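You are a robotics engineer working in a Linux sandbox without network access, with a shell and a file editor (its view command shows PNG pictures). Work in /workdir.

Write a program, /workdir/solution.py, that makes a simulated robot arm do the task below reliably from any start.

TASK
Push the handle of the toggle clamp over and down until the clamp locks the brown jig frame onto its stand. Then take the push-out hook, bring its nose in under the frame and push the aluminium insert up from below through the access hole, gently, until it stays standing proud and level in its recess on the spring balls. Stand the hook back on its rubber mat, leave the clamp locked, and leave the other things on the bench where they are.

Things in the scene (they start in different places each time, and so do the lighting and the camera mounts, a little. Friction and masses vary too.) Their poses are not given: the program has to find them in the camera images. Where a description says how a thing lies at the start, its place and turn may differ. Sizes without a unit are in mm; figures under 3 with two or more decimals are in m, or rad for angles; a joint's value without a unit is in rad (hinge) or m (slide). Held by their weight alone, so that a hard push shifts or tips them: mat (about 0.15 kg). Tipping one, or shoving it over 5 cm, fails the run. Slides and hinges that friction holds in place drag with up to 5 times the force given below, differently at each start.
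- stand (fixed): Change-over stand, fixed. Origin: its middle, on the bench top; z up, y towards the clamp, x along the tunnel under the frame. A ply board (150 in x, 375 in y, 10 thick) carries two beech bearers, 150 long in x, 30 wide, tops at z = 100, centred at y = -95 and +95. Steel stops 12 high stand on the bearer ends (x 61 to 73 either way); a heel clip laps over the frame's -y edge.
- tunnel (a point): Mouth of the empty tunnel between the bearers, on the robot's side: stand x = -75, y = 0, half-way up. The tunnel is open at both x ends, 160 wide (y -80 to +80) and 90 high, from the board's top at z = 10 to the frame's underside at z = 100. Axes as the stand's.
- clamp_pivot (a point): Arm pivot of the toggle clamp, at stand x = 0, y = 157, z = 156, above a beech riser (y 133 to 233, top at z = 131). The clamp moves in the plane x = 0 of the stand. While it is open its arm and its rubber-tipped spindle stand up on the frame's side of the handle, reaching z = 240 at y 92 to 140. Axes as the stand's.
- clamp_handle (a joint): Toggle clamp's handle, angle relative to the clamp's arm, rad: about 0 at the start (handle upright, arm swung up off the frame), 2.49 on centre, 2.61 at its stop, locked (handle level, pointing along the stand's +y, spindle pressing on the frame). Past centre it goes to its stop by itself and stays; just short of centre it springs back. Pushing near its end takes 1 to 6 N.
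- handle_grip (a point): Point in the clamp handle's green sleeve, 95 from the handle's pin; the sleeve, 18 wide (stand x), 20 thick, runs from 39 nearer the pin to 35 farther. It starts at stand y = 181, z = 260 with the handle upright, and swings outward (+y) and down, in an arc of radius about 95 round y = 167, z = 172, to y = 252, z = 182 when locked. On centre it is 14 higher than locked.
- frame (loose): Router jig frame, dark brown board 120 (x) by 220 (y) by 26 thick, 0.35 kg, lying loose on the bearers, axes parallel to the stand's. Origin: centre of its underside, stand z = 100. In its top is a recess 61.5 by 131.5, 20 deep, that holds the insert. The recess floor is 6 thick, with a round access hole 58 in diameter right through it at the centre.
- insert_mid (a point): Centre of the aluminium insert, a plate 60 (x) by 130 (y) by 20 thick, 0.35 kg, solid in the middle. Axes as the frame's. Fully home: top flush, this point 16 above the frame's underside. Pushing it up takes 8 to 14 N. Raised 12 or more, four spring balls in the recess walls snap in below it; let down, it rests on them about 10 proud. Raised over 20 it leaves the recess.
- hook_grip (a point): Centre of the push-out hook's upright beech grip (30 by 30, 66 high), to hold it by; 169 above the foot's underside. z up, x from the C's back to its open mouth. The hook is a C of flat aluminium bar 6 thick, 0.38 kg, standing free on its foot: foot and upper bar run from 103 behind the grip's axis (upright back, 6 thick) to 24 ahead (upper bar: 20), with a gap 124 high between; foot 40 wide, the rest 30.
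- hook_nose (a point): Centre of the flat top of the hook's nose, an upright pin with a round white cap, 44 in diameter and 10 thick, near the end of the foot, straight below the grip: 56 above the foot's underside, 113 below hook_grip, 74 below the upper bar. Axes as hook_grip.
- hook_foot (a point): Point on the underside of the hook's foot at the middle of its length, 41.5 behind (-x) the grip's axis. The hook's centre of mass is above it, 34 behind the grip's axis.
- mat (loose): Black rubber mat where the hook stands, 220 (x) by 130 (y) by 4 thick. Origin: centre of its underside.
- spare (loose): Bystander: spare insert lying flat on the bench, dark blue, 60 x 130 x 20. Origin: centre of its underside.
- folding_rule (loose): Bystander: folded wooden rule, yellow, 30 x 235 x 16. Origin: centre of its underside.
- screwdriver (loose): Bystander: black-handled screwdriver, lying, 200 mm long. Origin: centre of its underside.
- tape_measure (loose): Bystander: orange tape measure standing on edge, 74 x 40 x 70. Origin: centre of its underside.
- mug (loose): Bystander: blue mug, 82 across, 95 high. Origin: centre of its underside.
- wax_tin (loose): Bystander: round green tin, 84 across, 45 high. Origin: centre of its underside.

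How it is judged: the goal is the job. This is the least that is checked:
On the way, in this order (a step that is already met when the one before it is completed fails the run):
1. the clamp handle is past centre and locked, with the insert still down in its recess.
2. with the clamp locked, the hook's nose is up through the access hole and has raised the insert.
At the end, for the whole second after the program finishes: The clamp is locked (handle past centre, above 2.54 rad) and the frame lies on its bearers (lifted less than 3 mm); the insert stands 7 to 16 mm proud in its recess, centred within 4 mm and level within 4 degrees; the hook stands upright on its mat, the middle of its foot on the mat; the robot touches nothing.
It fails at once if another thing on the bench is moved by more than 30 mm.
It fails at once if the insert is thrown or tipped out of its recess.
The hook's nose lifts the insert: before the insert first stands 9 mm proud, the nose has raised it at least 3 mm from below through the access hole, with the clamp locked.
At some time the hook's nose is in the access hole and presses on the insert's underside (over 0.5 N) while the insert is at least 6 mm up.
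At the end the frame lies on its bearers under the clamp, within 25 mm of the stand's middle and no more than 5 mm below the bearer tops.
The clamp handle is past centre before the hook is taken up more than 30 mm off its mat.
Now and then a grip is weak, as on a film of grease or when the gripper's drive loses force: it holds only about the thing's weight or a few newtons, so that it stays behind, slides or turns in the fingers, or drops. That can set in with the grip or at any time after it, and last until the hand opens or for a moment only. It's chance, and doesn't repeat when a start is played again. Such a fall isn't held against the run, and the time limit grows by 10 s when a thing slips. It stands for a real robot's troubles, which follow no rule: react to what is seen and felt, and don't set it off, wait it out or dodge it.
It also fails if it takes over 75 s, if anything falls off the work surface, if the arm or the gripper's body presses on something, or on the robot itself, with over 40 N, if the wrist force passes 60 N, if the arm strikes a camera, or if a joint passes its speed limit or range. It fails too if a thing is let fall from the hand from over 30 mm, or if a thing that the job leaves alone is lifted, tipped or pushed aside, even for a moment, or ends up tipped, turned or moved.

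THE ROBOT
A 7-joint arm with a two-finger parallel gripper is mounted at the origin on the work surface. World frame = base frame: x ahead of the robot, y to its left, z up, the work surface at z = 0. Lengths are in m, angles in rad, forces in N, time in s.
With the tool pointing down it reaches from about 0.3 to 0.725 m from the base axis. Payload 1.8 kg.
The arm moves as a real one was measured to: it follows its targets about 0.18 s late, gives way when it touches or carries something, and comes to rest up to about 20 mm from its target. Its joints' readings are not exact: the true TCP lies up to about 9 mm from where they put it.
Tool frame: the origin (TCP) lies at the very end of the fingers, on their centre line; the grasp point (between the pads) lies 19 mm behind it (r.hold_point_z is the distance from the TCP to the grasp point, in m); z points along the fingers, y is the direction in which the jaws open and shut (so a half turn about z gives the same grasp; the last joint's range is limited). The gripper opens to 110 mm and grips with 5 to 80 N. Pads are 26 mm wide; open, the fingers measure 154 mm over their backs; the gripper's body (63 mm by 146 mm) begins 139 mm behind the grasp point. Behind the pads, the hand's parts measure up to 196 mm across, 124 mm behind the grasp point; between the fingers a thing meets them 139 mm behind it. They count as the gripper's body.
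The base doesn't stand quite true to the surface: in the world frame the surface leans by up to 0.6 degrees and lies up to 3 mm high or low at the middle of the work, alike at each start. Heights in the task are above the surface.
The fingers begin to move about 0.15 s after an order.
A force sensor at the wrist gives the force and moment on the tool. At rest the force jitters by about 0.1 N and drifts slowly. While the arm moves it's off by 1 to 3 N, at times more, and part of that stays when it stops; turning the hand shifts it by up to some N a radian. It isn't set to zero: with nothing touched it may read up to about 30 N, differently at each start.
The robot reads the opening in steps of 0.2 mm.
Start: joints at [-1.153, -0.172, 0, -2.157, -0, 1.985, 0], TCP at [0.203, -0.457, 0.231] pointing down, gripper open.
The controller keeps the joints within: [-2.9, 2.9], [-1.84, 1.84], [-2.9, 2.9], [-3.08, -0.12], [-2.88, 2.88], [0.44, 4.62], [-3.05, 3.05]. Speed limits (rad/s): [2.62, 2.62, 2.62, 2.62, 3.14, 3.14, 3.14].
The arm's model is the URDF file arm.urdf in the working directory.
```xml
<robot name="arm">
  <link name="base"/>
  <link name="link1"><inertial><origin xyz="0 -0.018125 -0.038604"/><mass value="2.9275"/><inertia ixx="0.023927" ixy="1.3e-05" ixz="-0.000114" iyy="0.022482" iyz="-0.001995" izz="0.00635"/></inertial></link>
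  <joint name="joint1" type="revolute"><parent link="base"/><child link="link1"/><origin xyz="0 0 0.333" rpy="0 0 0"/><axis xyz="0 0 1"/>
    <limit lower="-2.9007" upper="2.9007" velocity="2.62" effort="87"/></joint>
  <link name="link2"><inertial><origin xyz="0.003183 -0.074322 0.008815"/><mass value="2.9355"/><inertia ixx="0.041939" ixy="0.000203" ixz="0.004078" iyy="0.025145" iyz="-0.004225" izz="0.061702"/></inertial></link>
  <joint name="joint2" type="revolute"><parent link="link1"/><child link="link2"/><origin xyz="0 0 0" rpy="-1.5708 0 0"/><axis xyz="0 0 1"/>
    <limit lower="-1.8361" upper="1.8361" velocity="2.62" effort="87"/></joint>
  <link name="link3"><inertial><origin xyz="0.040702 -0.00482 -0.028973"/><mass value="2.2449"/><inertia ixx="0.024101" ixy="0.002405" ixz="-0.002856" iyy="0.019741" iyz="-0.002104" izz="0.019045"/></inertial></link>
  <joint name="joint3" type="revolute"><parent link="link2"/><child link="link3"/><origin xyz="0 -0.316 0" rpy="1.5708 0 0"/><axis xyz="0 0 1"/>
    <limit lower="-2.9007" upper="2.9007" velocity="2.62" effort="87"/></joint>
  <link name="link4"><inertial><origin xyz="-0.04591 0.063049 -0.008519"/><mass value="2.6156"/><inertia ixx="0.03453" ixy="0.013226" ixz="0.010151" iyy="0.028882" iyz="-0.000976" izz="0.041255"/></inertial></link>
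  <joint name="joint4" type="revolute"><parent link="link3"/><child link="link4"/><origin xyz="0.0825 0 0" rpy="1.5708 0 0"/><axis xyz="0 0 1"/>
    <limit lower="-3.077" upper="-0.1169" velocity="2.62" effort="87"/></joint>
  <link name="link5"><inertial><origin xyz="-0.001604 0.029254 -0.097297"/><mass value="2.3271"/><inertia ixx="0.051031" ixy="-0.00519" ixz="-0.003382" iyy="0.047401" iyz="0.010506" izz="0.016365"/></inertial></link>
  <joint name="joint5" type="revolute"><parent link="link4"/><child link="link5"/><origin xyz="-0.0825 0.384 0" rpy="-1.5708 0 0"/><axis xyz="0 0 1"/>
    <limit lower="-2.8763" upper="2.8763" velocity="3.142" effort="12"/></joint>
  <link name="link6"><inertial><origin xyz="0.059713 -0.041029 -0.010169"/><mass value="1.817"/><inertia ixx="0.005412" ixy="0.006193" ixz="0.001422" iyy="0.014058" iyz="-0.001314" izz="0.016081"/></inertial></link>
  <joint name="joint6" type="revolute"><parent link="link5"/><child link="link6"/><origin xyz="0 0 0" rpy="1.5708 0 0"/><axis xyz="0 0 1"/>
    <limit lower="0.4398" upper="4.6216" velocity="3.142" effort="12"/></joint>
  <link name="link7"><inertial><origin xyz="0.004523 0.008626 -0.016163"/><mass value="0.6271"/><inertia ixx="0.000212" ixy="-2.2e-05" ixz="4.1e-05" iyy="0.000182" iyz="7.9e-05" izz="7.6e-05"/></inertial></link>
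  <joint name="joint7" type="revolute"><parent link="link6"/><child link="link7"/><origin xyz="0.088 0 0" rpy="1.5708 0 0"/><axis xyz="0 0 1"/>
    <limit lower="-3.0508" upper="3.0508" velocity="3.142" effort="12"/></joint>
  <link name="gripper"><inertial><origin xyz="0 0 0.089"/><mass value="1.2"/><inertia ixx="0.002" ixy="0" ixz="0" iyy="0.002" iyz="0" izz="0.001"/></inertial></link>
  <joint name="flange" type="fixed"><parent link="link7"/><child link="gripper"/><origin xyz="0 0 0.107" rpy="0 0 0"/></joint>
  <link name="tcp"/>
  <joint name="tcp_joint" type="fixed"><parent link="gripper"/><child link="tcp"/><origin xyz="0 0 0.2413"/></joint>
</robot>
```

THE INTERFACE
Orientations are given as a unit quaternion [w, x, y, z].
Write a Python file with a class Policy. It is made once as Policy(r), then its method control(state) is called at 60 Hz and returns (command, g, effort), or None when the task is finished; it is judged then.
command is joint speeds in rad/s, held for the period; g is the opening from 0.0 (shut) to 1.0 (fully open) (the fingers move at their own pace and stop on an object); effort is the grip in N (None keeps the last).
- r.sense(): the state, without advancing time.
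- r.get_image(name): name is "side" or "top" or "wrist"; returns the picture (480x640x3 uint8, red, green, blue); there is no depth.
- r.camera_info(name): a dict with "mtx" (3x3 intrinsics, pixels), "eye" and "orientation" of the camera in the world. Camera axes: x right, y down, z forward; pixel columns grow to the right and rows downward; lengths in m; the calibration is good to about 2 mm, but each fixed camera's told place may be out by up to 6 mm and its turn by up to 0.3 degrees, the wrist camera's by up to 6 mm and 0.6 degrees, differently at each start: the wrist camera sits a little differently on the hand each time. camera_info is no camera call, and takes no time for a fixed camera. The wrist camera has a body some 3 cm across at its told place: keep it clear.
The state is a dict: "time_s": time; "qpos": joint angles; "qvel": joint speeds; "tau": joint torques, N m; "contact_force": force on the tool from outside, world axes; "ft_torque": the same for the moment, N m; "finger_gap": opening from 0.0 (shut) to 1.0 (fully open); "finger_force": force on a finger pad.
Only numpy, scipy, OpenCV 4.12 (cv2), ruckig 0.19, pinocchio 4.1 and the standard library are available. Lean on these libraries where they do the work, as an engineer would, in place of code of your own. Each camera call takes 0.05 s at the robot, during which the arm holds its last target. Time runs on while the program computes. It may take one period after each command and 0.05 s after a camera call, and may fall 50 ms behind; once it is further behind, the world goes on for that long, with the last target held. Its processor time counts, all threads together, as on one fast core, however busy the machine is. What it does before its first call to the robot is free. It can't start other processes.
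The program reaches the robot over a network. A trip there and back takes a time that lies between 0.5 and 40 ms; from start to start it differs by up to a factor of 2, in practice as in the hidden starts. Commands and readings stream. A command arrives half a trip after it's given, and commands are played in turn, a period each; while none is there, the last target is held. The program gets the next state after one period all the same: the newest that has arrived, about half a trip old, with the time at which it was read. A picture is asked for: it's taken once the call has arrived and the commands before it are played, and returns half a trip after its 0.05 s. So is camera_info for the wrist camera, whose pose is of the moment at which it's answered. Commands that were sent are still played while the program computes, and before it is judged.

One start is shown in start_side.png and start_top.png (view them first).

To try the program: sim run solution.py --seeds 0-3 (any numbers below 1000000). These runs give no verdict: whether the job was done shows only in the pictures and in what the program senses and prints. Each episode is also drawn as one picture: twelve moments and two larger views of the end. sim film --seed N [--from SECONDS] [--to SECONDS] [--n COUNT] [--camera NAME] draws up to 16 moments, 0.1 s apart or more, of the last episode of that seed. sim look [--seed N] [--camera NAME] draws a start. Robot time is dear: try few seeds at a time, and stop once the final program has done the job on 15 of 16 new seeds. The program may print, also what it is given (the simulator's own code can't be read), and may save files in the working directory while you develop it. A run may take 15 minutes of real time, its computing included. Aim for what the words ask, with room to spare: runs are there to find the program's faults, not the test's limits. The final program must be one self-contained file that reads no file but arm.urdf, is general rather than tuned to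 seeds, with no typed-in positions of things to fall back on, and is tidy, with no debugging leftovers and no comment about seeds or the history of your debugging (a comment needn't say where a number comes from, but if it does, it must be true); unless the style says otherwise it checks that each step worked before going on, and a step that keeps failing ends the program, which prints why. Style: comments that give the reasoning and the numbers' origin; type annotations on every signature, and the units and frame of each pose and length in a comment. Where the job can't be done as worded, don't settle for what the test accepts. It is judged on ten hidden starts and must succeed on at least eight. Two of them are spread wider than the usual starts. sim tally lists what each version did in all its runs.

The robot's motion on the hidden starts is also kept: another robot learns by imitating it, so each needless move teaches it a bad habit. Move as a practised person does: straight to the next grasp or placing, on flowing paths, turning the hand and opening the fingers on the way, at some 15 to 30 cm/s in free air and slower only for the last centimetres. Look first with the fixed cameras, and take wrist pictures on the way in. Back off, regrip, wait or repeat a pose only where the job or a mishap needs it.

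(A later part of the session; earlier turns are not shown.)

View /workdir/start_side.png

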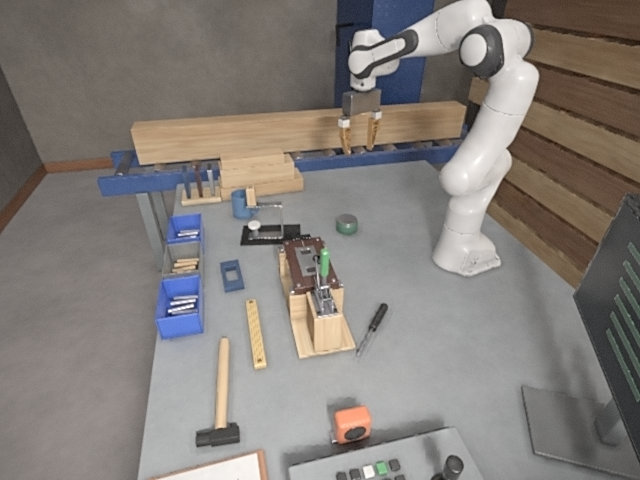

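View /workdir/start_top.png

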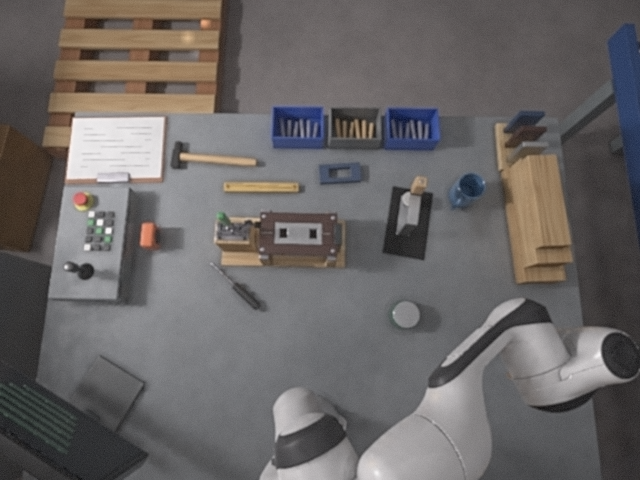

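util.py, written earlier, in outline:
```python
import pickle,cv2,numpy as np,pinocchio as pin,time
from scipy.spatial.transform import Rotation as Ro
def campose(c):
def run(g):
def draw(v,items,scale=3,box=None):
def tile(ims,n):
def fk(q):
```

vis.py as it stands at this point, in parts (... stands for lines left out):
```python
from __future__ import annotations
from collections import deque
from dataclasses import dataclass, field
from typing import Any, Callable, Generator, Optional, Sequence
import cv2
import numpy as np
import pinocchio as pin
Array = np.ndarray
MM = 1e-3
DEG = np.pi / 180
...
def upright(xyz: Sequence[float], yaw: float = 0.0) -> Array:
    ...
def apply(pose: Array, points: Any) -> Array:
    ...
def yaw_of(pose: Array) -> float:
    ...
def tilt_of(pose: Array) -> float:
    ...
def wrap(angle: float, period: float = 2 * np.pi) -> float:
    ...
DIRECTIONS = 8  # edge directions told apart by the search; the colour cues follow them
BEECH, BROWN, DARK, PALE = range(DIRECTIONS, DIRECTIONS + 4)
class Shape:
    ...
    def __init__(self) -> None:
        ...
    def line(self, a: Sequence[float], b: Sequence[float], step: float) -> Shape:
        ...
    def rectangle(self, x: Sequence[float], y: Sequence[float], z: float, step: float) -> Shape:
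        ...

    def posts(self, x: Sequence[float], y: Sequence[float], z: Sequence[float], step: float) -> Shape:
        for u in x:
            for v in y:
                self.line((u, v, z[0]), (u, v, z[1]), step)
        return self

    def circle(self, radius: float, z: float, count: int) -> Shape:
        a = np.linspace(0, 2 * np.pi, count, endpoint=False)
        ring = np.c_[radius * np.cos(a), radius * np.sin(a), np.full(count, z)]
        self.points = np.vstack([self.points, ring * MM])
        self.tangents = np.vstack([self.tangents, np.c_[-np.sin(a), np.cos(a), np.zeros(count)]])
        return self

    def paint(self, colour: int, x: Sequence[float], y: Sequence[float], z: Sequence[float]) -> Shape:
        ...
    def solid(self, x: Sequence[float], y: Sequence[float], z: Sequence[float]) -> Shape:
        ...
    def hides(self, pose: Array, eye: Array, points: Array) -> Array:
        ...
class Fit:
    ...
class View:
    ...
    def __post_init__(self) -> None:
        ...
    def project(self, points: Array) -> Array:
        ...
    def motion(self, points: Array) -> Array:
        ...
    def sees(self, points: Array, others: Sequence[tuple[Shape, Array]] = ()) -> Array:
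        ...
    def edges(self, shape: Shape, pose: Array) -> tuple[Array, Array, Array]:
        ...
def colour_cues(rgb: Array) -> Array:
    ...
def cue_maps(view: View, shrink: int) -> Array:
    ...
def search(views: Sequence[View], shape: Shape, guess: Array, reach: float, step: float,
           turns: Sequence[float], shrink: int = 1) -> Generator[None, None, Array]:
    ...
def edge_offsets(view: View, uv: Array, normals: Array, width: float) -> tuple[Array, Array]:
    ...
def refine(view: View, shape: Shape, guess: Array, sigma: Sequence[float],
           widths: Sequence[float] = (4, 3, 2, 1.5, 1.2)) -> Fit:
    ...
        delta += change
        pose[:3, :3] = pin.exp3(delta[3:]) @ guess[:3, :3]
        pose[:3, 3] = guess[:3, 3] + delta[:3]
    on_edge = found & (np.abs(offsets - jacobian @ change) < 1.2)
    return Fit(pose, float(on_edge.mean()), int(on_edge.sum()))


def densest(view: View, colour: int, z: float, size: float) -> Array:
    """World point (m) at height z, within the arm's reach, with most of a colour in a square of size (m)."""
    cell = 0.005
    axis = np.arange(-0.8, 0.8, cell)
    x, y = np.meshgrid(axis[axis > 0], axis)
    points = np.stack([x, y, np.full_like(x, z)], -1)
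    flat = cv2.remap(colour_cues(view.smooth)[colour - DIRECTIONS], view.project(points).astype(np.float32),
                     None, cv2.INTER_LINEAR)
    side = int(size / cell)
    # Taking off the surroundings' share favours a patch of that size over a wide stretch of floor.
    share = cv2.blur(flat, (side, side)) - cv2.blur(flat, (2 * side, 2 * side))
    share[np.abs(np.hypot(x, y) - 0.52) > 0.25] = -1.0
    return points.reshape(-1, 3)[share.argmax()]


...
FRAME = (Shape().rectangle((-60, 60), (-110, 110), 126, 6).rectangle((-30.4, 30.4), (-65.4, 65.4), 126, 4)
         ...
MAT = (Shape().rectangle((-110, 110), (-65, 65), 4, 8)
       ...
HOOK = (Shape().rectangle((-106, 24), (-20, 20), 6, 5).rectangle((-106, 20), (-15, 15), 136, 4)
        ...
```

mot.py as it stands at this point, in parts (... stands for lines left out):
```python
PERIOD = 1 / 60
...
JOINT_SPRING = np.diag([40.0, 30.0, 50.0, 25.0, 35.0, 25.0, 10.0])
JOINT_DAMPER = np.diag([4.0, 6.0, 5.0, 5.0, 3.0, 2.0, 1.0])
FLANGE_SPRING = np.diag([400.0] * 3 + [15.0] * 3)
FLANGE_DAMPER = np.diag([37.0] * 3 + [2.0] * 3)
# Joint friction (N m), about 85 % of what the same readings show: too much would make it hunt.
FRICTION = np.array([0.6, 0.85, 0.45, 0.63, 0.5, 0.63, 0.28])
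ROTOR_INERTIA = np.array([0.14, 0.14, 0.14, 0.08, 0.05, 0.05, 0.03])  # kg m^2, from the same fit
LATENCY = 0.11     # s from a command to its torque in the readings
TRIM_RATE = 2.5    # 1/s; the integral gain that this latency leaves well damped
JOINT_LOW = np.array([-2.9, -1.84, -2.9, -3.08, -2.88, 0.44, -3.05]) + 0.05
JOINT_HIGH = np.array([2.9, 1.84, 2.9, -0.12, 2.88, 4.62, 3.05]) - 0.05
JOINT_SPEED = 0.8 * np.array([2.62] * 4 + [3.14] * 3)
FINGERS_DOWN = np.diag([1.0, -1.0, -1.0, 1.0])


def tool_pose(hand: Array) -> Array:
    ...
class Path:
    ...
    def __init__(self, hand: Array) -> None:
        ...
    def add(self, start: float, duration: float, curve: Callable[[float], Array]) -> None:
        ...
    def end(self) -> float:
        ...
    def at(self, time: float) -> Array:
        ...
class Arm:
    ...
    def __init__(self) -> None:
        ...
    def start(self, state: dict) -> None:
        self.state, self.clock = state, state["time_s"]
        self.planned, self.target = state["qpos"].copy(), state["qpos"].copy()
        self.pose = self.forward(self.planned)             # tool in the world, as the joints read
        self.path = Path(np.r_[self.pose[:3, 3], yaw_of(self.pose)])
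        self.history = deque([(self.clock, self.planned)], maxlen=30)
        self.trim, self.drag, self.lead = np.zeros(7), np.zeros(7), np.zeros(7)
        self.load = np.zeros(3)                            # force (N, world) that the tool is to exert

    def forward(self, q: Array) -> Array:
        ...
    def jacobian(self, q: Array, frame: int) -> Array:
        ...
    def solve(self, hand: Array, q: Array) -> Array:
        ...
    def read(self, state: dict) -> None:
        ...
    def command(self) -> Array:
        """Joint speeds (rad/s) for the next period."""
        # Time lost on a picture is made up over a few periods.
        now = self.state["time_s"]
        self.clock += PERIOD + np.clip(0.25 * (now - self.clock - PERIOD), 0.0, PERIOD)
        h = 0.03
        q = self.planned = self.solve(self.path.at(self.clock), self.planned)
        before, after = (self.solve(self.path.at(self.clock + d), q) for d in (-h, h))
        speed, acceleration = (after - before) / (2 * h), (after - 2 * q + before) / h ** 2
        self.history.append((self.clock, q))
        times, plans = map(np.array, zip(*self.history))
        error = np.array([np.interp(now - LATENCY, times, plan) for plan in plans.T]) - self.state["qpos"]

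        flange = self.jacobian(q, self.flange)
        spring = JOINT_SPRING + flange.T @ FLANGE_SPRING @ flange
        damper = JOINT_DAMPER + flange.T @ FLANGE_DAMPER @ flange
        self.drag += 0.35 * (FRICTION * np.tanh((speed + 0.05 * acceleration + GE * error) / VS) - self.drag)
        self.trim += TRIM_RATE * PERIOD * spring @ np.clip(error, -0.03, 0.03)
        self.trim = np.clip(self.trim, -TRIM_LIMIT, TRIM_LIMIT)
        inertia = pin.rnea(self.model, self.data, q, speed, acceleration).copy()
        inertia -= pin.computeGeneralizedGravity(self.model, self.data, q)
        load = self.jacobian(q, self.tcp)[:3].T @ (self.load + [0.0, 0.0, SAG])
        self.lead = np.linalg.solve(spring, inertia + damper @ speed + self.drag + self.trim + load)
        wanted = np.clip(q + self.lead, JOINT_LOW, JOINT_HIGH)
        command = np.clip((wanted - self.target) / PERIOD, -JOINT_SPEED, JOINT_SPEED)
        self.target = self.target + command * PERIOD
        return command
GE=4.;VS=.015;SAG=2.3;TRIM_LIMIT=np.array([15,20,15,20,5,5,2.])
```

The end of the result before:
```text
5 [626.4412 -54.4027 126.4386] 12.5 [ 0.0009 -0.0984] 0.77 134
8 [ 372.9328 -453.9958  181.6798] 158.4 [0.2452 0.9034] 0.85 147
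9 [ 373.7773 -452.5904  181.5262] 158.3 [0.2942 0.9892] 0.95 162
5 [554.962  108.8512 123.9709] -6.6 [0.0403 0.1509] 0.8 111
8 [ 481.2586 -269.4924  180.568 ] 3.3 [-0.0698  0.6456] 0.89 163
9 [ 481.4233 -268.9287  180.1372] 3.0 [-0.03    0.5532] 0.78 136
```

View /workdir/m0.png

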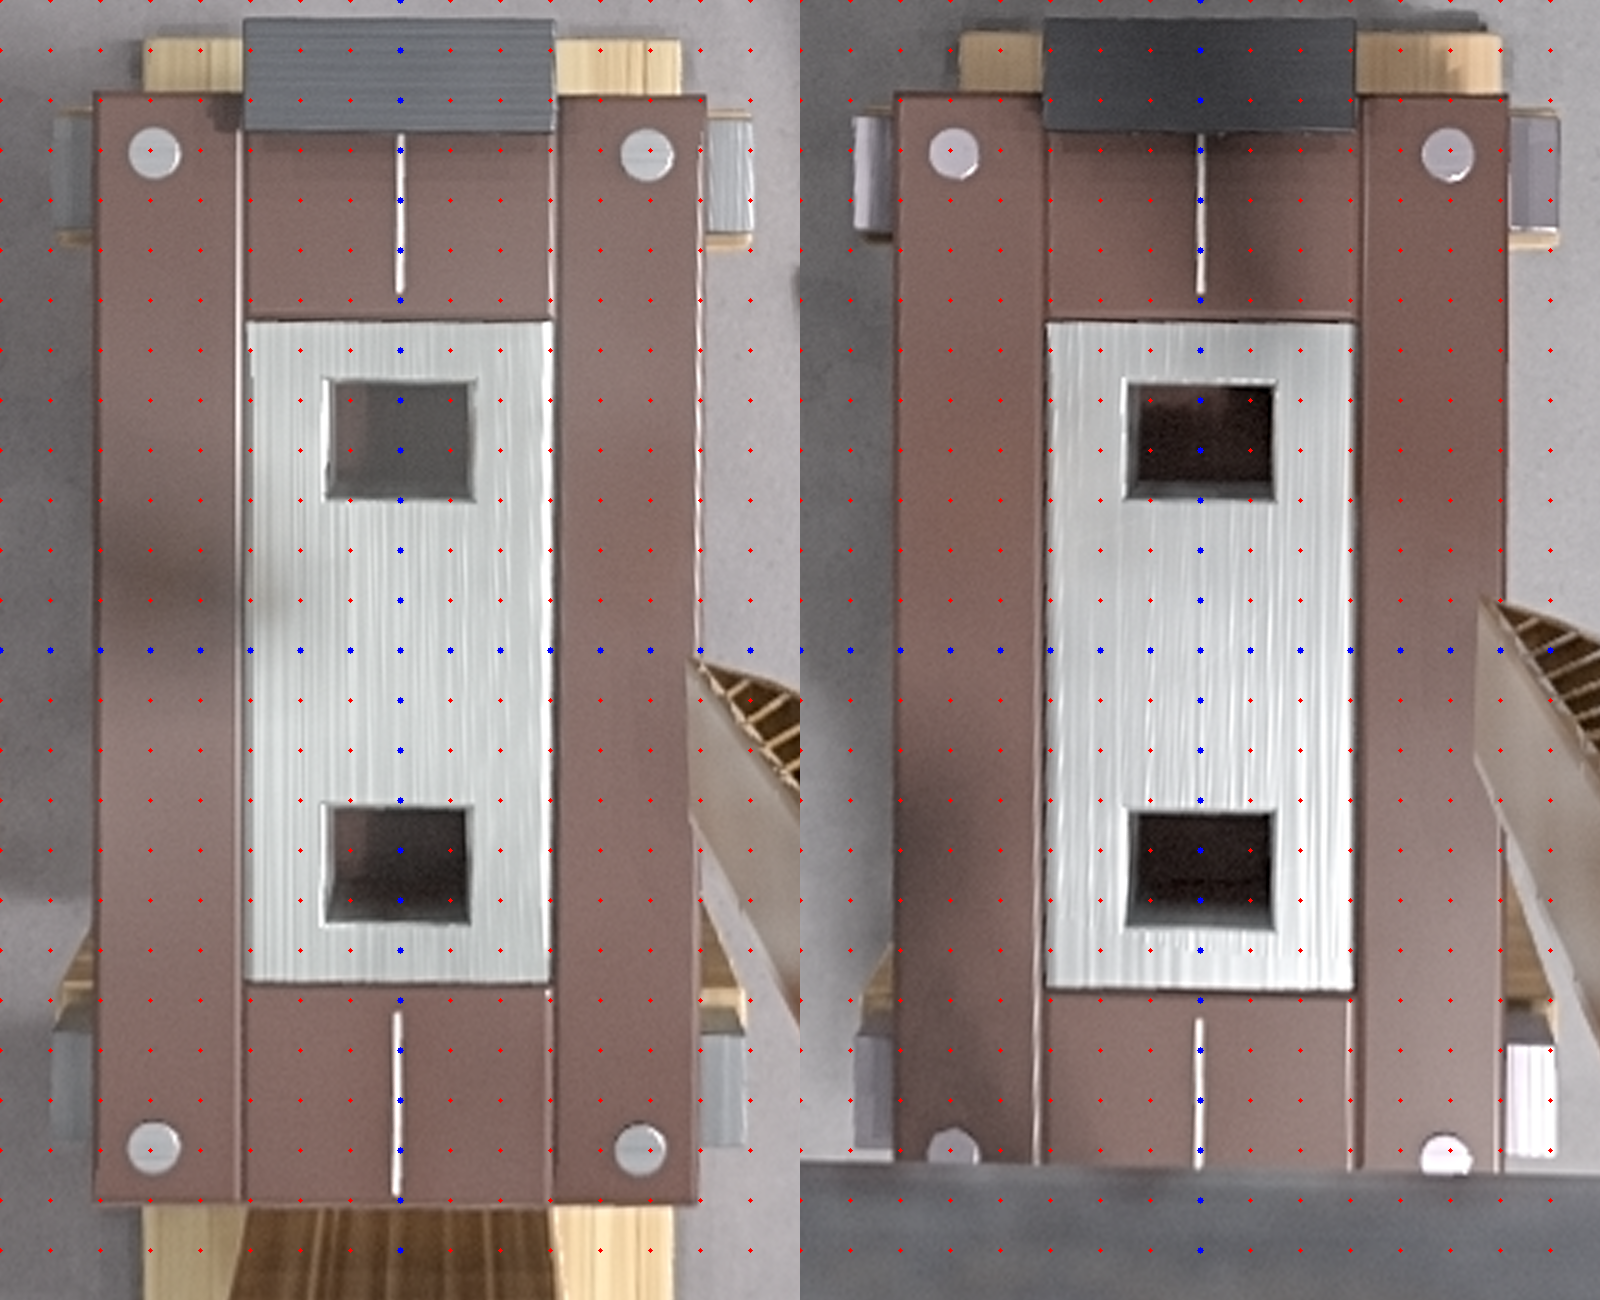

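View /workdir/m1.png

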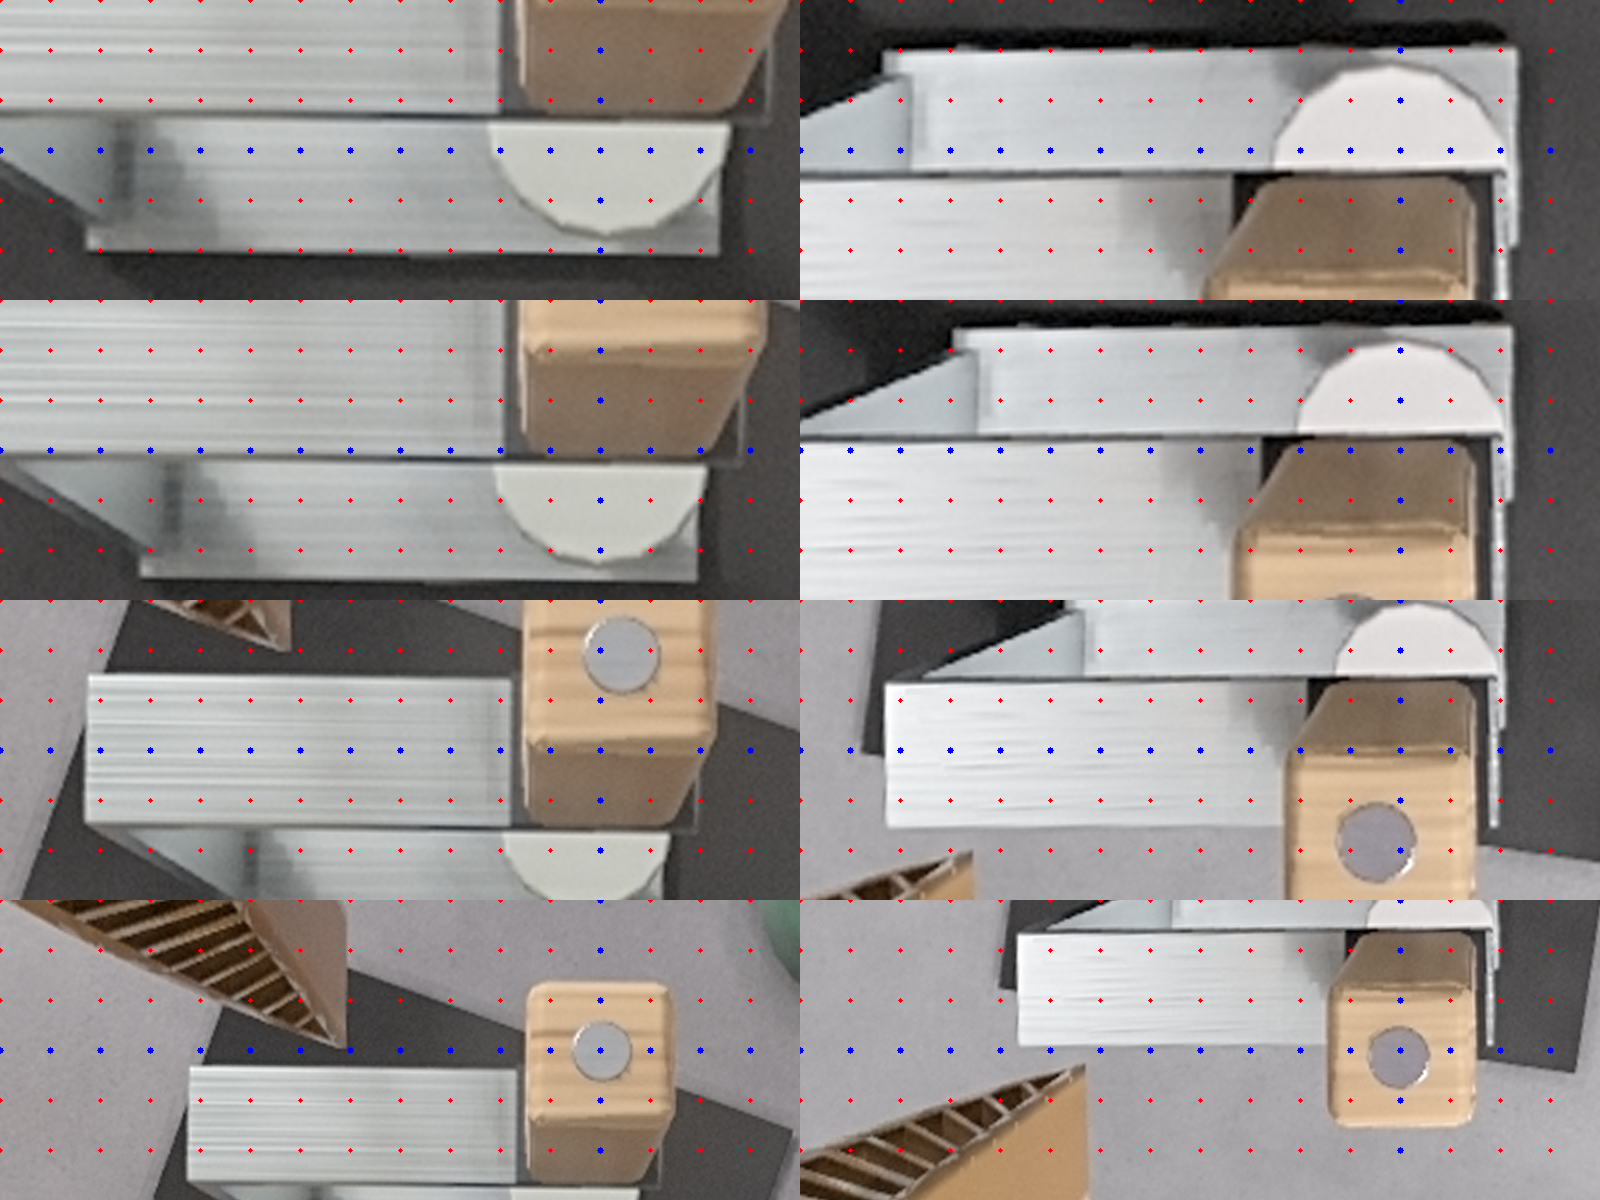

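```bash
cd /workdir; cat > a10.py <<'E'
from util import *; from vis import *
# hand body edge in wrist; straightness
for i in range(0,24,2):
    D=pickle.load(open(f'd/s{i}.pkl','rb'));im=D['wrist'][0];K=D['wrist'][1]['mtx']
    g=cv2.GaussianBlur(im.astype(np.float32),(0,0),sigmaX=3,sigmaY=.8);d=np.linalg.norm(g[2:]-g[:-2],axis=2)
    r0=400+d[400:474].mean(1).argmax()
    if r0>468: continue
    us=np.arange(8,632,4);vs=[]
    for u in us:
        k=r0-5+d[r0-5:r0+6,u].argmax();a,b,c=d[k-1:k+2,u];vs.append(k+1+.5*(c-a)/max(2*b-a-c,1e-3))
    vs=np.array(vs);x=(us-K[0,2])/K[0,0];w=np.ones(len(us))
    for _ in range(10): p=np.polyfit(x,vs,2,w=w);w=1/(1+((np.polyval(p,x)-vs)/.4)**2)
    print(i,r0,p,'k1',p[0]/(p[2]-K[1,2]))
E
python3 a10.py
```

```text
2 463 [ -0.0189   3.0529 464.5834] k1 -8.252692748075955e-05
4 414 [ -0.0611  -3.044  414.9637] k1 -0.00034112597064740854
6 464 [ -0.521   -2.1108 465.5024] k1 -0.002268134084565499
8 456 [ -0.3832   3.6197 457.459 ] k1 -0.0017288741477706332
10 449 [ -0.2191  -2.542  449.3012] k1 -0.001026373858767315
12 449 [  0.0154  -0.3416 450.03  ] k1 7.176805097026957e-05
14 463 [ -0.1554  -1.0499 464.3253] k1 -0.0006798346828758362
18 404 [-139.4553  -17.1618  446.3052] k1 -0.6624399839179883
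20 450 [ -0.651   -1.7455 450.5018] k1 -0.0030320153796414605
22 447 [ -0.8282  -1.507  448.649 ] k1 -0.0038909423246671205
```

```bash
cd /workdir; python3 - <<'E'
s=open('vis.py').read()
i=s.index('def densest')
s=s[:i]+'''def patches(view: View, colour: int, z: float, count: int) -> list[Array]:
    """World points (m) on the bench, within reach, above which a colour is densest at height z (m)."""
    cell, side = 0.005, 32  # the frame and the mat are both about 32 cells across
    x, y = np.meshgrid(np.arange(0.0, 0.8, cell), np.arange(-0.8, 0.8, cell))
    uv = view.project(np.stack([x, y, np.full_like(x, z)], -1)).astype(np.float32)
    flat = cv2.remap(colour_cues(view.smooth)[colour - DIRECTIONS], uv, None, cv2.INTER_LINEAR)
    # Taking off the surroundings' share favours a patch of that size over a wide stretch of floor.
    share = cv2.blur(flat, (side, side)) - cv2.blur(flat, (2 * side, 2 * side))
    share[(np.hypot(x, y) < 0.27) | (np.hypot(x, y) > 0.77)] = -1.0
    found = []
    for _ in range(count):
        found.append(np.array([x.flat[share.argmax()], y.flat[share.argmax()], 0.0]))
        share[np.hypot(x - found[-1][0], y - found[-1][1]) < 0.12] = -1.0
    return found


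def frame_shape() -> Shape:
    """The frame in the stand's axes. Its screw heads and the heel clip are measured in wrist pictures."""
    shape = Shape().rectangle((-60, 60), (-110, 110), 126, 6)
    for x in (-49, 49):
        for y in (-99, 99):
            shape.circle(x, y, 126.5, 5, 12)
    shape.paint(BROWN, (-45, 45), range(-80, 81, 20), [126]).paint(BROWN, (-20, 20), (-85, 85), [126])
    return shape.solid((-31, 31), (-126, -104), (100, 131)).solid((-14, 14), (80, 150), (126, 200))


def add_insert(shape: Shape) -> Shape:
    """The top of the insert, fully home, in the stand's axes. Its two windows are measured likewise."""
    shape.rectangle((-30, 30), (-65, 65), 126, 4)
    shape.rectangle((-14.5, 14.5), (30.5, 53.5), 126, 4).rectangle((-14.5, 14.5), (-53.5, -30.5), 126, 4)
    return shape.paint(PALE, (-20, 0, 20), (-10, 10), [126])


def hook_shape() -> Shape:
    """The hook. Origin under the foot on the grip's axis, z up, x towards the C's mouth."""
    shape = Shape().rectangle((-103, 24), (-20, 20), 6, 5).rectangle((-103, 20), (-15, 15), 136, 4)
    for y in (-15, 15):
        shape.line((-103, y, 6), (-103, y, 130), 12).line((-97, y, 6), (-97, y, 130), 12)
    shape.circle(0, 0, 56, 22, 36).circle(0, 0, 203, 6, 20)  # the cap, and the screw head on the grip
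    shape.rectangle((-14.7, 14.7), (-14.7, 14.7), 200, 4)    # the grip's edges are rounded
    for x in (-14, 14):
        shape.line((x, -14, 142), (x, -14, 198), 8).line((x, 14, 142), (x, 14, 198), 8)
    shape.paint(BEECH, (-9, 9), (-9, 9), (160, 180, 200)).paint(PALE, (-12, 0, 12), (-12, 0, 12), [56])
    shape.solid((-103, 24), (-20, 20), (0, 6)).solid((-103, -97), (-15, 15), (0, 136))
    shape.solid((-103, 20), (-15, 15), (130, 136)).solid((-14, 14), (-14, 14), (136, 200))
    return shape.solid((-20, 20), (-10, 10), (46, 56)).solid((-10, 10), (-20, 20), (46, 56))


def hand_shape(gap: float) -> Shape:
    """The hand in the tool frame, with the fingers gap (mm) apart: their inner faces' outlines."""
    shape = Shape()
    for y in (-gap / 2, gap / 2):
        shape.line((-13, y, 0), (13, y, 0), 1.5)
        shape.line((-13, y, 0), (-13, y, -60), 2.5).line((13, y, 0), (13, y, -40), 4)
    return shape


def hand_blocker(gap: float) -> Shape:
    """What the hand hides, in the tool frame: the body, and each tapering finger as four boxes."""
    shape = Shape().solid((-34, 34), (-75, 75), (-215, -156))
    for side in (-1, 1):
        for z, thickness in (((2, -25), 12), ((-24, -50), 22), ((-49, -75), 33), ((-74, -160), 48)):
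            shape.solid((-15, 15), (side * (gap / 2 - 1.5), side * (gap / 2 + thickness)), z)
    return shape


FRAME, INSERT, JIG, HOOK = frame_shape(), add_insert(Shape()), add_insert(frame_shape()), hook_shape()
MAT = Shape().rectangle((-110, 110), (-65, 65), 4, 8).paint(DARK, range(-100, 101, 25), (-55, -30, 30, 55), [4])
STAND = Shape().solid((-60, 60), (-110, 110), (100, 126)).solid((-75, 75), (80, 233), (0, 100))
'''
a=s.index('    def posts');b=s.index('    def circle');s=s[:a]+s[b:]
s=s.replace("def circle(self, radius: float, z: float, count: int)","def circle(self, x: float, y: float, z: float, radius: float, count: int)").replace("np.c_[radius * np.cos(a), radius * np.sin(a),","np.c_[x + radius * np.cos(a), y + radius * np.sin(a),")
open('vis.py','w').write(s)
s=open('mot.py').read()
s=s.replace("GE=4.;VS=.015;SAG=2.3;TRIM_LIMIT=np.array([15,20,15,20,5,5,2.])\n","")
s=s.replace("TRIM_RATE = 2.5    # 1/s; the integral gain that this latency leaves well damped\n","""TRIM_RATE = 2.0    # 1/s; an integral gain that this latency leaves well damped
TRIM_LIMIT = np.array([15.0, 18.0, 15.0, 18.0, 6.0, 6.0, 2.0])  # N m; some 30 N at the tool
SAG = 2.3          # N; the bare hand hangs as if it carried this much
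""").replace("GE * error) / VS","6.0 * error) / 0.015")
s=s.replace("""        self.trim += TRIM_RATE""","""        if self.pushing:
            # The load takes care of the height, so the trim mustn't wind up against the contact.
            level = self.path.at(now - LATENCY)
            level[2] = self.pose[2, 3]
            error = self.solve(level, q) - self.state["qpos"]
        self.trim += TRIM_RATE""").replace("""that the tool is to exert
""","""that the tool is to exert
        self.pushing = False
""")
open('mot.py','w').write(s)
E
cat > job.py <<'E'


Step = Generator[None, None, Any]
class Failure(Exception):
    pass
ON_BENCH=(.01,.01,1e-4,1e-4,1e-4,.1)
NEAR=(.012,.012,.008,.015,.015,.05)
WIDE=(6,4,3,2,1.5,1.2,1.2)

class Policy:
    def __init__(self, r: Any) -> None:
        self.r, self.arm = r, Arm()
        self.opening, self.effort = 1.0, 20.0
        self.arm.start(r.sense())
        self.steps = self.job()
        self.force = self.arm.state["contact_force"].copy()

    def control(self, state: dict):
        self.arm.read(state)
        self.force += 0.4 * (state["contact_force"] - self.force)
        try:
            next(self.steps)
        except StopIteration:
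            return None
        except Failure as failure:
            print("Stopped:", failure)
            return None
        return self.arm.command(), self.opening, self.effort

    def note(self,*a): print(round(self.arm.state['time_s'],2),*a)

    def told(self, name):
        info = self.r.camera_info(name)
        return info["mtx"], pin.SE3(pin.Quaternion(*map(float,info["orientation"])).normalized().matrix(), np.array(info["eye"])).homogeneous

    def fixed_view(self, name):
        view = View(self.r.get_image(name), *self.told(name))
        self.arm.read(self.r.sense())
        return view

    def wrist_view(self):
        before = self.arm.state
        rgb = self.r.get_image("wrist")
        after = self.r.sense()
        self.arm.read(after)
        share = np.clip(1 - 0.05 / max(after["time_s"] - before["time_s"], 1e-3), 0, 1)
        tool = self.arm.forward(before["qpos"] + share * (after["qpos"] - before["qpos"]))
        return View(rgb, self.wrist_mtx, tool @ self.mount, [(hand_blocker(110 * after["finger_gap"]), tool)]), tool

    def move(self, hand, speed=0.2, least=0.5):
        change = np.array(hand) - self.arm.path.goal
        duration = max(np.linalg.norm(change[:3]) / speed, abs(change[3]) / 1.1, least)
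        self.arm.path.add(self.arm.clock, duration, lambda u: change * u)
        return duration

    def wait(self, seconds):
        end = self.arm.clock + seconds
        while self.arm.clock < end:
            yield

    def until(self, left):
        while self.arm.clock < self.arm.path.end() - left:
            yield

    def heading(self, yaw, period, near):
        return near + wrap(yaw - near, period)

    def survey(self):
        top, side = self.fixed_view("top"), self.fixed_view("side")
        self.wrist_mtx, camera = self.told("wrist")
        self.arm.read(self.r.sense())
        self.mount = np.linalg.inv(self.arm.pose) @ camera
        view = View(self.r.get_image("wrist"), self.wrist_mtx, self.mount)
        fingers = hand_shape(110.4)
        guess = finish(search([view], fingers, np.eye(4), 0.012, 0.0005, [0.0]))
        fit = refine(view, fingers, guess, (0.004,) * 3 + (0.006,) * 3, WIDE)
        self.mount = np.linalg.inv(fit.pose) @ self.mount
        self.note('fingers',fit.pose[:3,3],fit.support)
        guess = finish(search([top], JIG, upright(patches(top, BROWN, .126, 1)[0]), .048, .004, np.arange(-60, 61, 4) * DEG))
        self.stand = refine(top, JIG, guess, ON_BENCH, (2, 1.5, 1.2)).pose
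        for point in patches(top, DARK, .004, 4):
            guess = finish(search([top], MAT, upright(point), .06, .004, np.arange(-90, 90, 4) * DEG))
            fit = refine(top, MAT, guess, ON_BENCH, (2, 1.5, 1.2))
            if fit.support > .65: break
        self.mat = fit.pose
        guess = finish(search([top, side], HOOK, self.mat @ upright((0, 0, .004)), .1, .005, np.arange(-180, 180, 6) * DEG))
        self.hook = refine(top, HOOK, guess, ON_BENCH, (2, 1.5, 1.2)).pose
        self.arm.start(self.r.sense())
        yield

    def locate(self, view, shape, guess, reach, turn, name):
        if reach:
            guess = yield from search([view], shape, guess, reach, 0.002, np.arange(-turn, turn + 1, 2) * DEG, 2)
        yield
        fit = refine(view, shape, guess, NEAR, WIDE)
        self.note(name, (apply(fit.pose,[0,0,.126 if shape is not HOOK else .056])*1e3).round(1), round(yaw_of(fit.pose)/DEG,1), (fit.pose[:2,2]/DEG).round(1), round(fit.support,2), fit.count)
        return fit

    def level(self, pose, z):
        return upright(apply(pose, (0, 0, z)) - (0, 0, z), yaw_of(pose))

    def lock_clamp(self):
        arm = self.arm
        self.opening = 0.0
        yaw = yaw_of(self.stand)
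        self.move([*arm.path.goal[:2], 0.29, arm.path.goal[3]], least=0.9)
        yield from self.wait(0.1)
        self.move([*apply(self.stand, (0, 0.0, 0.29)), yaw], 0.22)
        yield from self.until(0.7)
        self.move([*apply(self.stand, (0, 0.135, 0.274)), yaw], least=1.4)
        yield from self.wait(0.55)
        view, _ = self.wrist_view()
        fit = yield from self.locate(view, JIG, self.stand, 0.03, 4, 'stand')
        self.stand = self.level(fit.pose, .126)
        yaw = yaw_of(self.stand)
        self.move([*apply(self.stand, (0, 0.135, 0.274)), yaw], least=0.55)
        yield from self.until(0.45)
        stand = self.stand.copy()
        def arc(u):
            length = 0.03 + 0.101 * 81 * DEG
            s = u * length - 0.03
            a = max(s, 0) / 0.101
            y = 0.03 + min(s, 0) + 0.1 * np.sin(a)
            z = 0.097 * (np.cos(a) - 1)
            return np.r_[stand[:3, :3] @ [0, y, z], 0]
        zero, trim = self.force.copy(), arm.trim.copy()
        arm.path.add(arm.clock, 2.0, arc)
        yield from self.until(0.5)
        while True:
            height = arm.pose[2, 3] - stand[2, 3]
            if height < 0.196 or arm.clock > arm.path.end() + 2 or np.linalg.norm(self.force - zero) > 35: break
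            yield
        self.note('pushed', height, self.force - zero)
        arm.trim = trim

    def take_hook(self):
        arm = self.arm
        self.opening = 0.7
        self.move([*arm.path.goal[:2], 0.28, arm.path.goal[3]], least=0.8)
        yield from self.wait(0.3)
        yaw = self.heading(yaw_of(self.hook) + np.pi / 2, np.pi, -np.pi/2)
        self.move([*apply(self.hook, (0, 0, 0.276)), yaw], 0.22)
        yield from self.wait(0.6)
        self.fixed_view('side'); self.wrist_view()
        yield from self.until(0.35)
        self.move([*apply(self.hook, (0, 0, 0.225)), yaw], least=.9)
        yield from self.wait(0.25)
        view, _ = self.wrist_view()
        fit = yield from self.locate(view, HOOK, self.hook, 0.03, 6, 'hook')
        self.hook = self.level(fit.pose, .17)
        view.blockers.append((HOOK, fit.pose))
        fit = yield from self.locate(view, MAT, self.mat, 0.03, 2, 'mat')
        self.mat = self.level(fit.pose, 0)
        yaw = self.heading(yaw_of(self.hook) + np.pi / 2, np.pi, yaw)
        self.move([*apply(self.hook, (0, 0, 0.225)), yaw], least=.45)
        yield from self.wait(0.1)
        self.move([*apply(self.hook, (0, 0, 0.147)), yaw], least=.95)
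        yield from self.wait(0.45)
        view, _ = self.wrist_view()
        fit = yield from self.locate(view, HOOK, self.hook, 0.008, 2, 'hook')
        self.hook = self.level(fit.pose, .17)
        self.move([*apply(self.hook, (0, 0, 0.147)), yaw], least=.4)
        yield from self.until(0.1)
        self.opening, self.effort = 0.0, 60.0
        t0 = arm.clock
        while arm.state["finger_force"] < 40 and arm.clock < t0 + 1.5: yield
        self.note('grip', arm.state["finger_force"], arm.state["finger_gap"] * 110)
        self.held = np.linalg.inv(arm.pose) @ self.hook
        self.rest = self.hook[2, 3]
        arm.load[2] = 3.7
        self.move(arm.path.goal + [0, 0, .16, 0], least=1.2)
        yield from self.wait(.4)
        yield from self.check_hold()

    def check_hold(self, blockers=()):
        view, tool = self.wrist_view()
        view.blockers += blockers
        fit = yield from self.locate(view, HOOK, tool @ self.held, 0.006, 2, 'held')
        self.held = np.linalg.inv(tool) @ fit.pose
        self.note('   in hand', (apply(self.held, (0, 0, .056)) * 1e3).round(1), (self.held[:2, 2] / DEG).round(1))
        view.blockers[1:] = [(HOOK, fit.pose)]
        return view

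    def hand_for(self, nose, yaw):
        """hand pose that puts the nose there"""
        turn = yaw_of(FINGERS_DOWN @ self.held)
        yaw = self.heading(yaw - turn, 2 * np.pi, 0.0)
        offset = apply(upright((0, 0, 0), yaw) @ FINGERS_DOWN @ self.held, (0, 0, .056))
        return np.r_[nose - offset, yaw]

    def at_stand(self, x, z):
        return self.hand_for(apply(self.stand, (x, 0, z)), yaw_of(self.stand))

    def raise_insert(self):
        arm = self.arm
        yield from self.until(0.45)
        over = self.at_stand(-.125, .083); over[2] = arm.path.goal[2]
        self.move(over, 0.2)
        yield from self.until(0.5)
        self.move(self.at_stand(-.125, .083), least=1.2)
        yield from self.until(0.45)
        view = yield from self.check_hold()
        fit = yield from self.locate(view, JIG, self.stand, 0.016, 2, 'stand')
        self.stand = self.level(fit.pose, .126)
        self.move(self.at_stand(-.125, .083), least=.4)
        yield from self.until(0.25)
        self.move(self.at_stand(0, .085), least=1.3)
        yield from self.until(0.3)
        view = yield from self.check_hold([(STAND, self.stand)])
        fit = yield from self.locate(view, JIG, self.stand, 0.0, 0, 'stand')
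        self.stand = self.level(fit.pose, .126)
        self.move(self.at_stand(0, .085), least=.35)
        yield from self.until(0.15)
        zero = self.force.copy()
        self.move(self.at_stand(0, .104), least=.8)
        yield from self.until(0.3)
        self.move(self.at_stand(0, .121), least=2.0)
        arm.pushing = True
        self.note('push')
        while arm.clock < arm.path.end() + 0.6:
            push = zero[2] - self.force[2]
            arm.load[2] += 0.2 * (3.7 + np.clip(push, 0, 22) - arm.load[2])
            yield
        view = yield from self.check_hold([(STAND, self.stand)])
        self.note('top', apply(np.linalg.inv(self.stand) @ arm.pose @ self.held, (0, 0, .056)) * 1e3, self.force - zero)
        arm.pushing = False
        arm.load[2] = 3.7
        self.move(self.at_stand(0, .083), least=.9)
        yield from self.until(0.15)
        view = yield from self.check_hold([(STAND, self.stand)])
        self.move(self.at_stand(-.125, .083), least=1.0)
        yield from self.until(0.3)

    def put_back(self):
        arm = self.arm
        self.move(arm.path.goal + [0, 0, .135, 0], least=1.1)
        yield from self.until(0.45)
        yaw = self.heading(yaw_of(self.mat), np.pi, yaw_of(self.stand))
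        place = upright((*self.mat[:2, 3], self.rest), yaw) @ upright((.04, 0, 0))
        down = self.hand_for(apply(place, (0, 0, .056)), yaw)
        self.move([*down[:2], arm.path.goal[2], down[3]], .2)
        yield from self.until(0.45)
        self.move(down + [0, 0, .012, 0], least=1.2)
        yield from self.until(0.4)
        yield from self.check_hold()
        zero = self.force.copy()
        self.move(down - [0, 0, .010, 0], least=1.0)
        while arm.clock < arm.path.end() + .3 and self.force[2] - zero[2] < 4: yield
        self.note('down', (arm.pose @ self.held)[2, 3] - self.rest, self.force - zero)
        arm.path = Path(np.r_[arm.path.goal[:2], arm.pose[2, 3], arm.path.goal[3]])
        arm.load[2] = 0
        self.opening = .7
        while arm.state["finger_gap"] < .4: yield
        self.move(arm.path.goal + [0, 0, .1, 0], least=.8)
        yield from self.until(-.1)
        self.wrist_view(); self.fixed_view('side'); self.fixed_view('top')

    def job(self):
        yield from self.survey()
        yield from self.lock_clamp()
        yield from self.take_hook()
        yield from self.raise_insert()
        yield from self.put_back()

def finish(steps):
    try:
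        while True: next(steps)
    except StopIteration as stop:
        return stop.value
E
cat > devtail.py <<'E'

import pickle as _pk
np.set_printoptions(precision=4,suppress=True)
_P=Policy
class Policy(_P):
    def __init__(s,r):
        s._log=[];s._pics=[];_P.__init__(s,r)
    def wrist_view(s):
        o=_P.wrist_view(s);v=o[0] if isinstance(o,tuple) else o
        s._pics.append(dict(n='wrist',t=s.arm.state['time_s'],rgb=v.rgb,K=v.mtx,pose=v.pose,tool=v.blockers[0][1],gap=s.arm.state['finger_gap'],**{k:np.copy(getattr(s,k)) for k in('stand','hook','held','mat') if getattr(s,k,None) is not None}));return o
    def fixed_view(s,n):
        v=_P.fixed_view(s,n);s._pics.append(dict(n=n,t=s.arm.state['time_s'],rgb=v.rgb,K=v.mtx,pose=v.pose,**{k:np.copy(getattr(s,k)) for k in('stand','hook','held','mat') if getattr(s,k,None) is not None}));return v
    def control(s,st):
        o=None
        try:
            o=_P.control(s,st);a=s.arm
            s._log.append(dict(st=st,ref=a.path.at(st['time_s']-LATENCY),load=a.load.copy(),trim=a.trim.copy(),cmd=None if o is None else o[0],g=s.opening,stand=getattr(s,'stand',None),held=getattr(s,'held',None)))
        finally:
            if o is None: _pk.dump(dict(log=s._log,pics=s._pics),open('d/run.pkl','wb'))
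        return o
E
cat > go.sh <<'E'
#!/bin/bash
cd /workdir
if [ -f job.py ]; then cat vis.py mot.py job.py > cand.py; else cp solution.py cand.py; fi
cat cand.py devtail.py $EXTRA > dev.py
for s in "$@"; do rm -f d/run.pkl; sim run dev.py --seeds $s; mv d/run.pkl d/r$s$TAG.pkl; done
E
chmod +x go.sh; ./go.sh 5
cat > pl.py <<'E'
from util import *
import sys
D=pickle.load(open(f'd/r{sys.argv[1]}.pkl','rb'));L=D['log'][1:-1]
if len(sys.argv)>2: L=[l for l in L if float(sys.argv[2])<l['st']['time_s']<float(sys.argv[3])]
S=lambda k:np.array([l['st'][k] for l in L]);t=S('time_s');x=np.array([fk(q)[:3,3] for q in S('qpos')]);ref=np.array([l['ref'] for l in L])
v=np.array([pin.computeFrameJacobian(M,DD,q,FID,pin.LOCAL_WORLD_ALIGNED)[:3]@w for q,w in zip(S('qpos'),S('qvel'))])
F=S('contact_force');T=S('ft_torque')
plot(t,[('v',np.c_[v,np.linalg.norm(v,axis=1)]),('z, ref',np.c_[x[:,2],ref[:,2]]*1e3),('err mm',(x-ref[:,:3])*1e3),('F, load',np.c_[F-F[:5].mean(0),[-l['load'][2] for l in L]]),('T',T-T[0]),('finger force, gap',np.c_[S('finger_force'),S('finger_gap')*110]),('cmd',[l['cmd'] for l in L])],'m0.png')
E
python3 pl.py 5
```

View /workdir/m0.png

```text
seed 5: ran (26.3 s, 0.42 s of it while the program computed)
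  peaks (forces smoothed over 0.04 s; joint_speed as a share of its limit): {'wrist_N': 10.35, 'joint_speed': 0.37}
  printed:
    0.13 fingers [0.0034 0.0013 0.0023] 0.9313725490196079
    3.72 stand [555.9 107.1 129.6] -6.6 [-0.2  0.1] 0.95 246
    5.7 pushed 0.19587576579079197 [ 0.3274  0.0386 -0.5327]
    9.01 hook [ 481.1 -270.7   65.4] 3.4 [0.  0.8] 0.82 169
    9.07 mat [ 435.9 -295.   131.6] 11.5 [0.  0.1] 0.93 65
    9.76 hook [ 481.1 -269.7   64.6] 3.1 [0.1 0.9] 0.76 148
    10.38 grip 59.96789491562595 27.758823529411767
    10.9 held [ 483.5 -269.9   83.3] 3.1 [-0.6  1.4] 0.83 114
    10.9    in hand [ 0.4  0.2 90.5] [-1.2  0.2]
    13.48 held [431.6 120.9 137.9] -6.4 [-0.   1.2] 0.72 99
    13.48    in hand [-0.   0.1 90.9] [-1.   0.3]
    13.55 stand [557.  108.6 128.7] -6.3 [-0.3 -0.2] 0.99 208
    14.83 held [538.9 110.2  88.1] -6.5 [-0.2  1.3] 0.95 88
    14.83    in hand [ 0.7  0.8 91.4] [-1.4  0. ]
    14.85 stand [555.9 108.6 131.3] -6.3 [-0.1  0.2] 0.88 130
    15.55 push
    18.28 held [554.7 108.4 124.5] -6.3 [0.3 1.5] 0.93 85
    18.28    in hand [ 0.7  1.  92. ] [-1.5 -0. ]
    18.28 top [ -1.1068  -0.2587 119.2751] [-0.328  -0.5016 -4.2361]
    19.14 held [555.9 108.   96.6] -6.5 [0.1 1.6] 0.89 79
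    19.14    in hand [ 1.2  0.7 91.4] [-1.6  0.1]
    23.02 held [ 475.5 -285.1  123.8] 11.5 [-0.3  1.1] 0.8 110
    23.02    in hand [ 0.5  0.2 90.6] [-1.3  0.2]
    23.62 down 0.0008473785045182425 [-1.5481  0.0348  4.9839]
seed 5 drawn, picture: /workdir/pics/film_29_5.png
1 run
```

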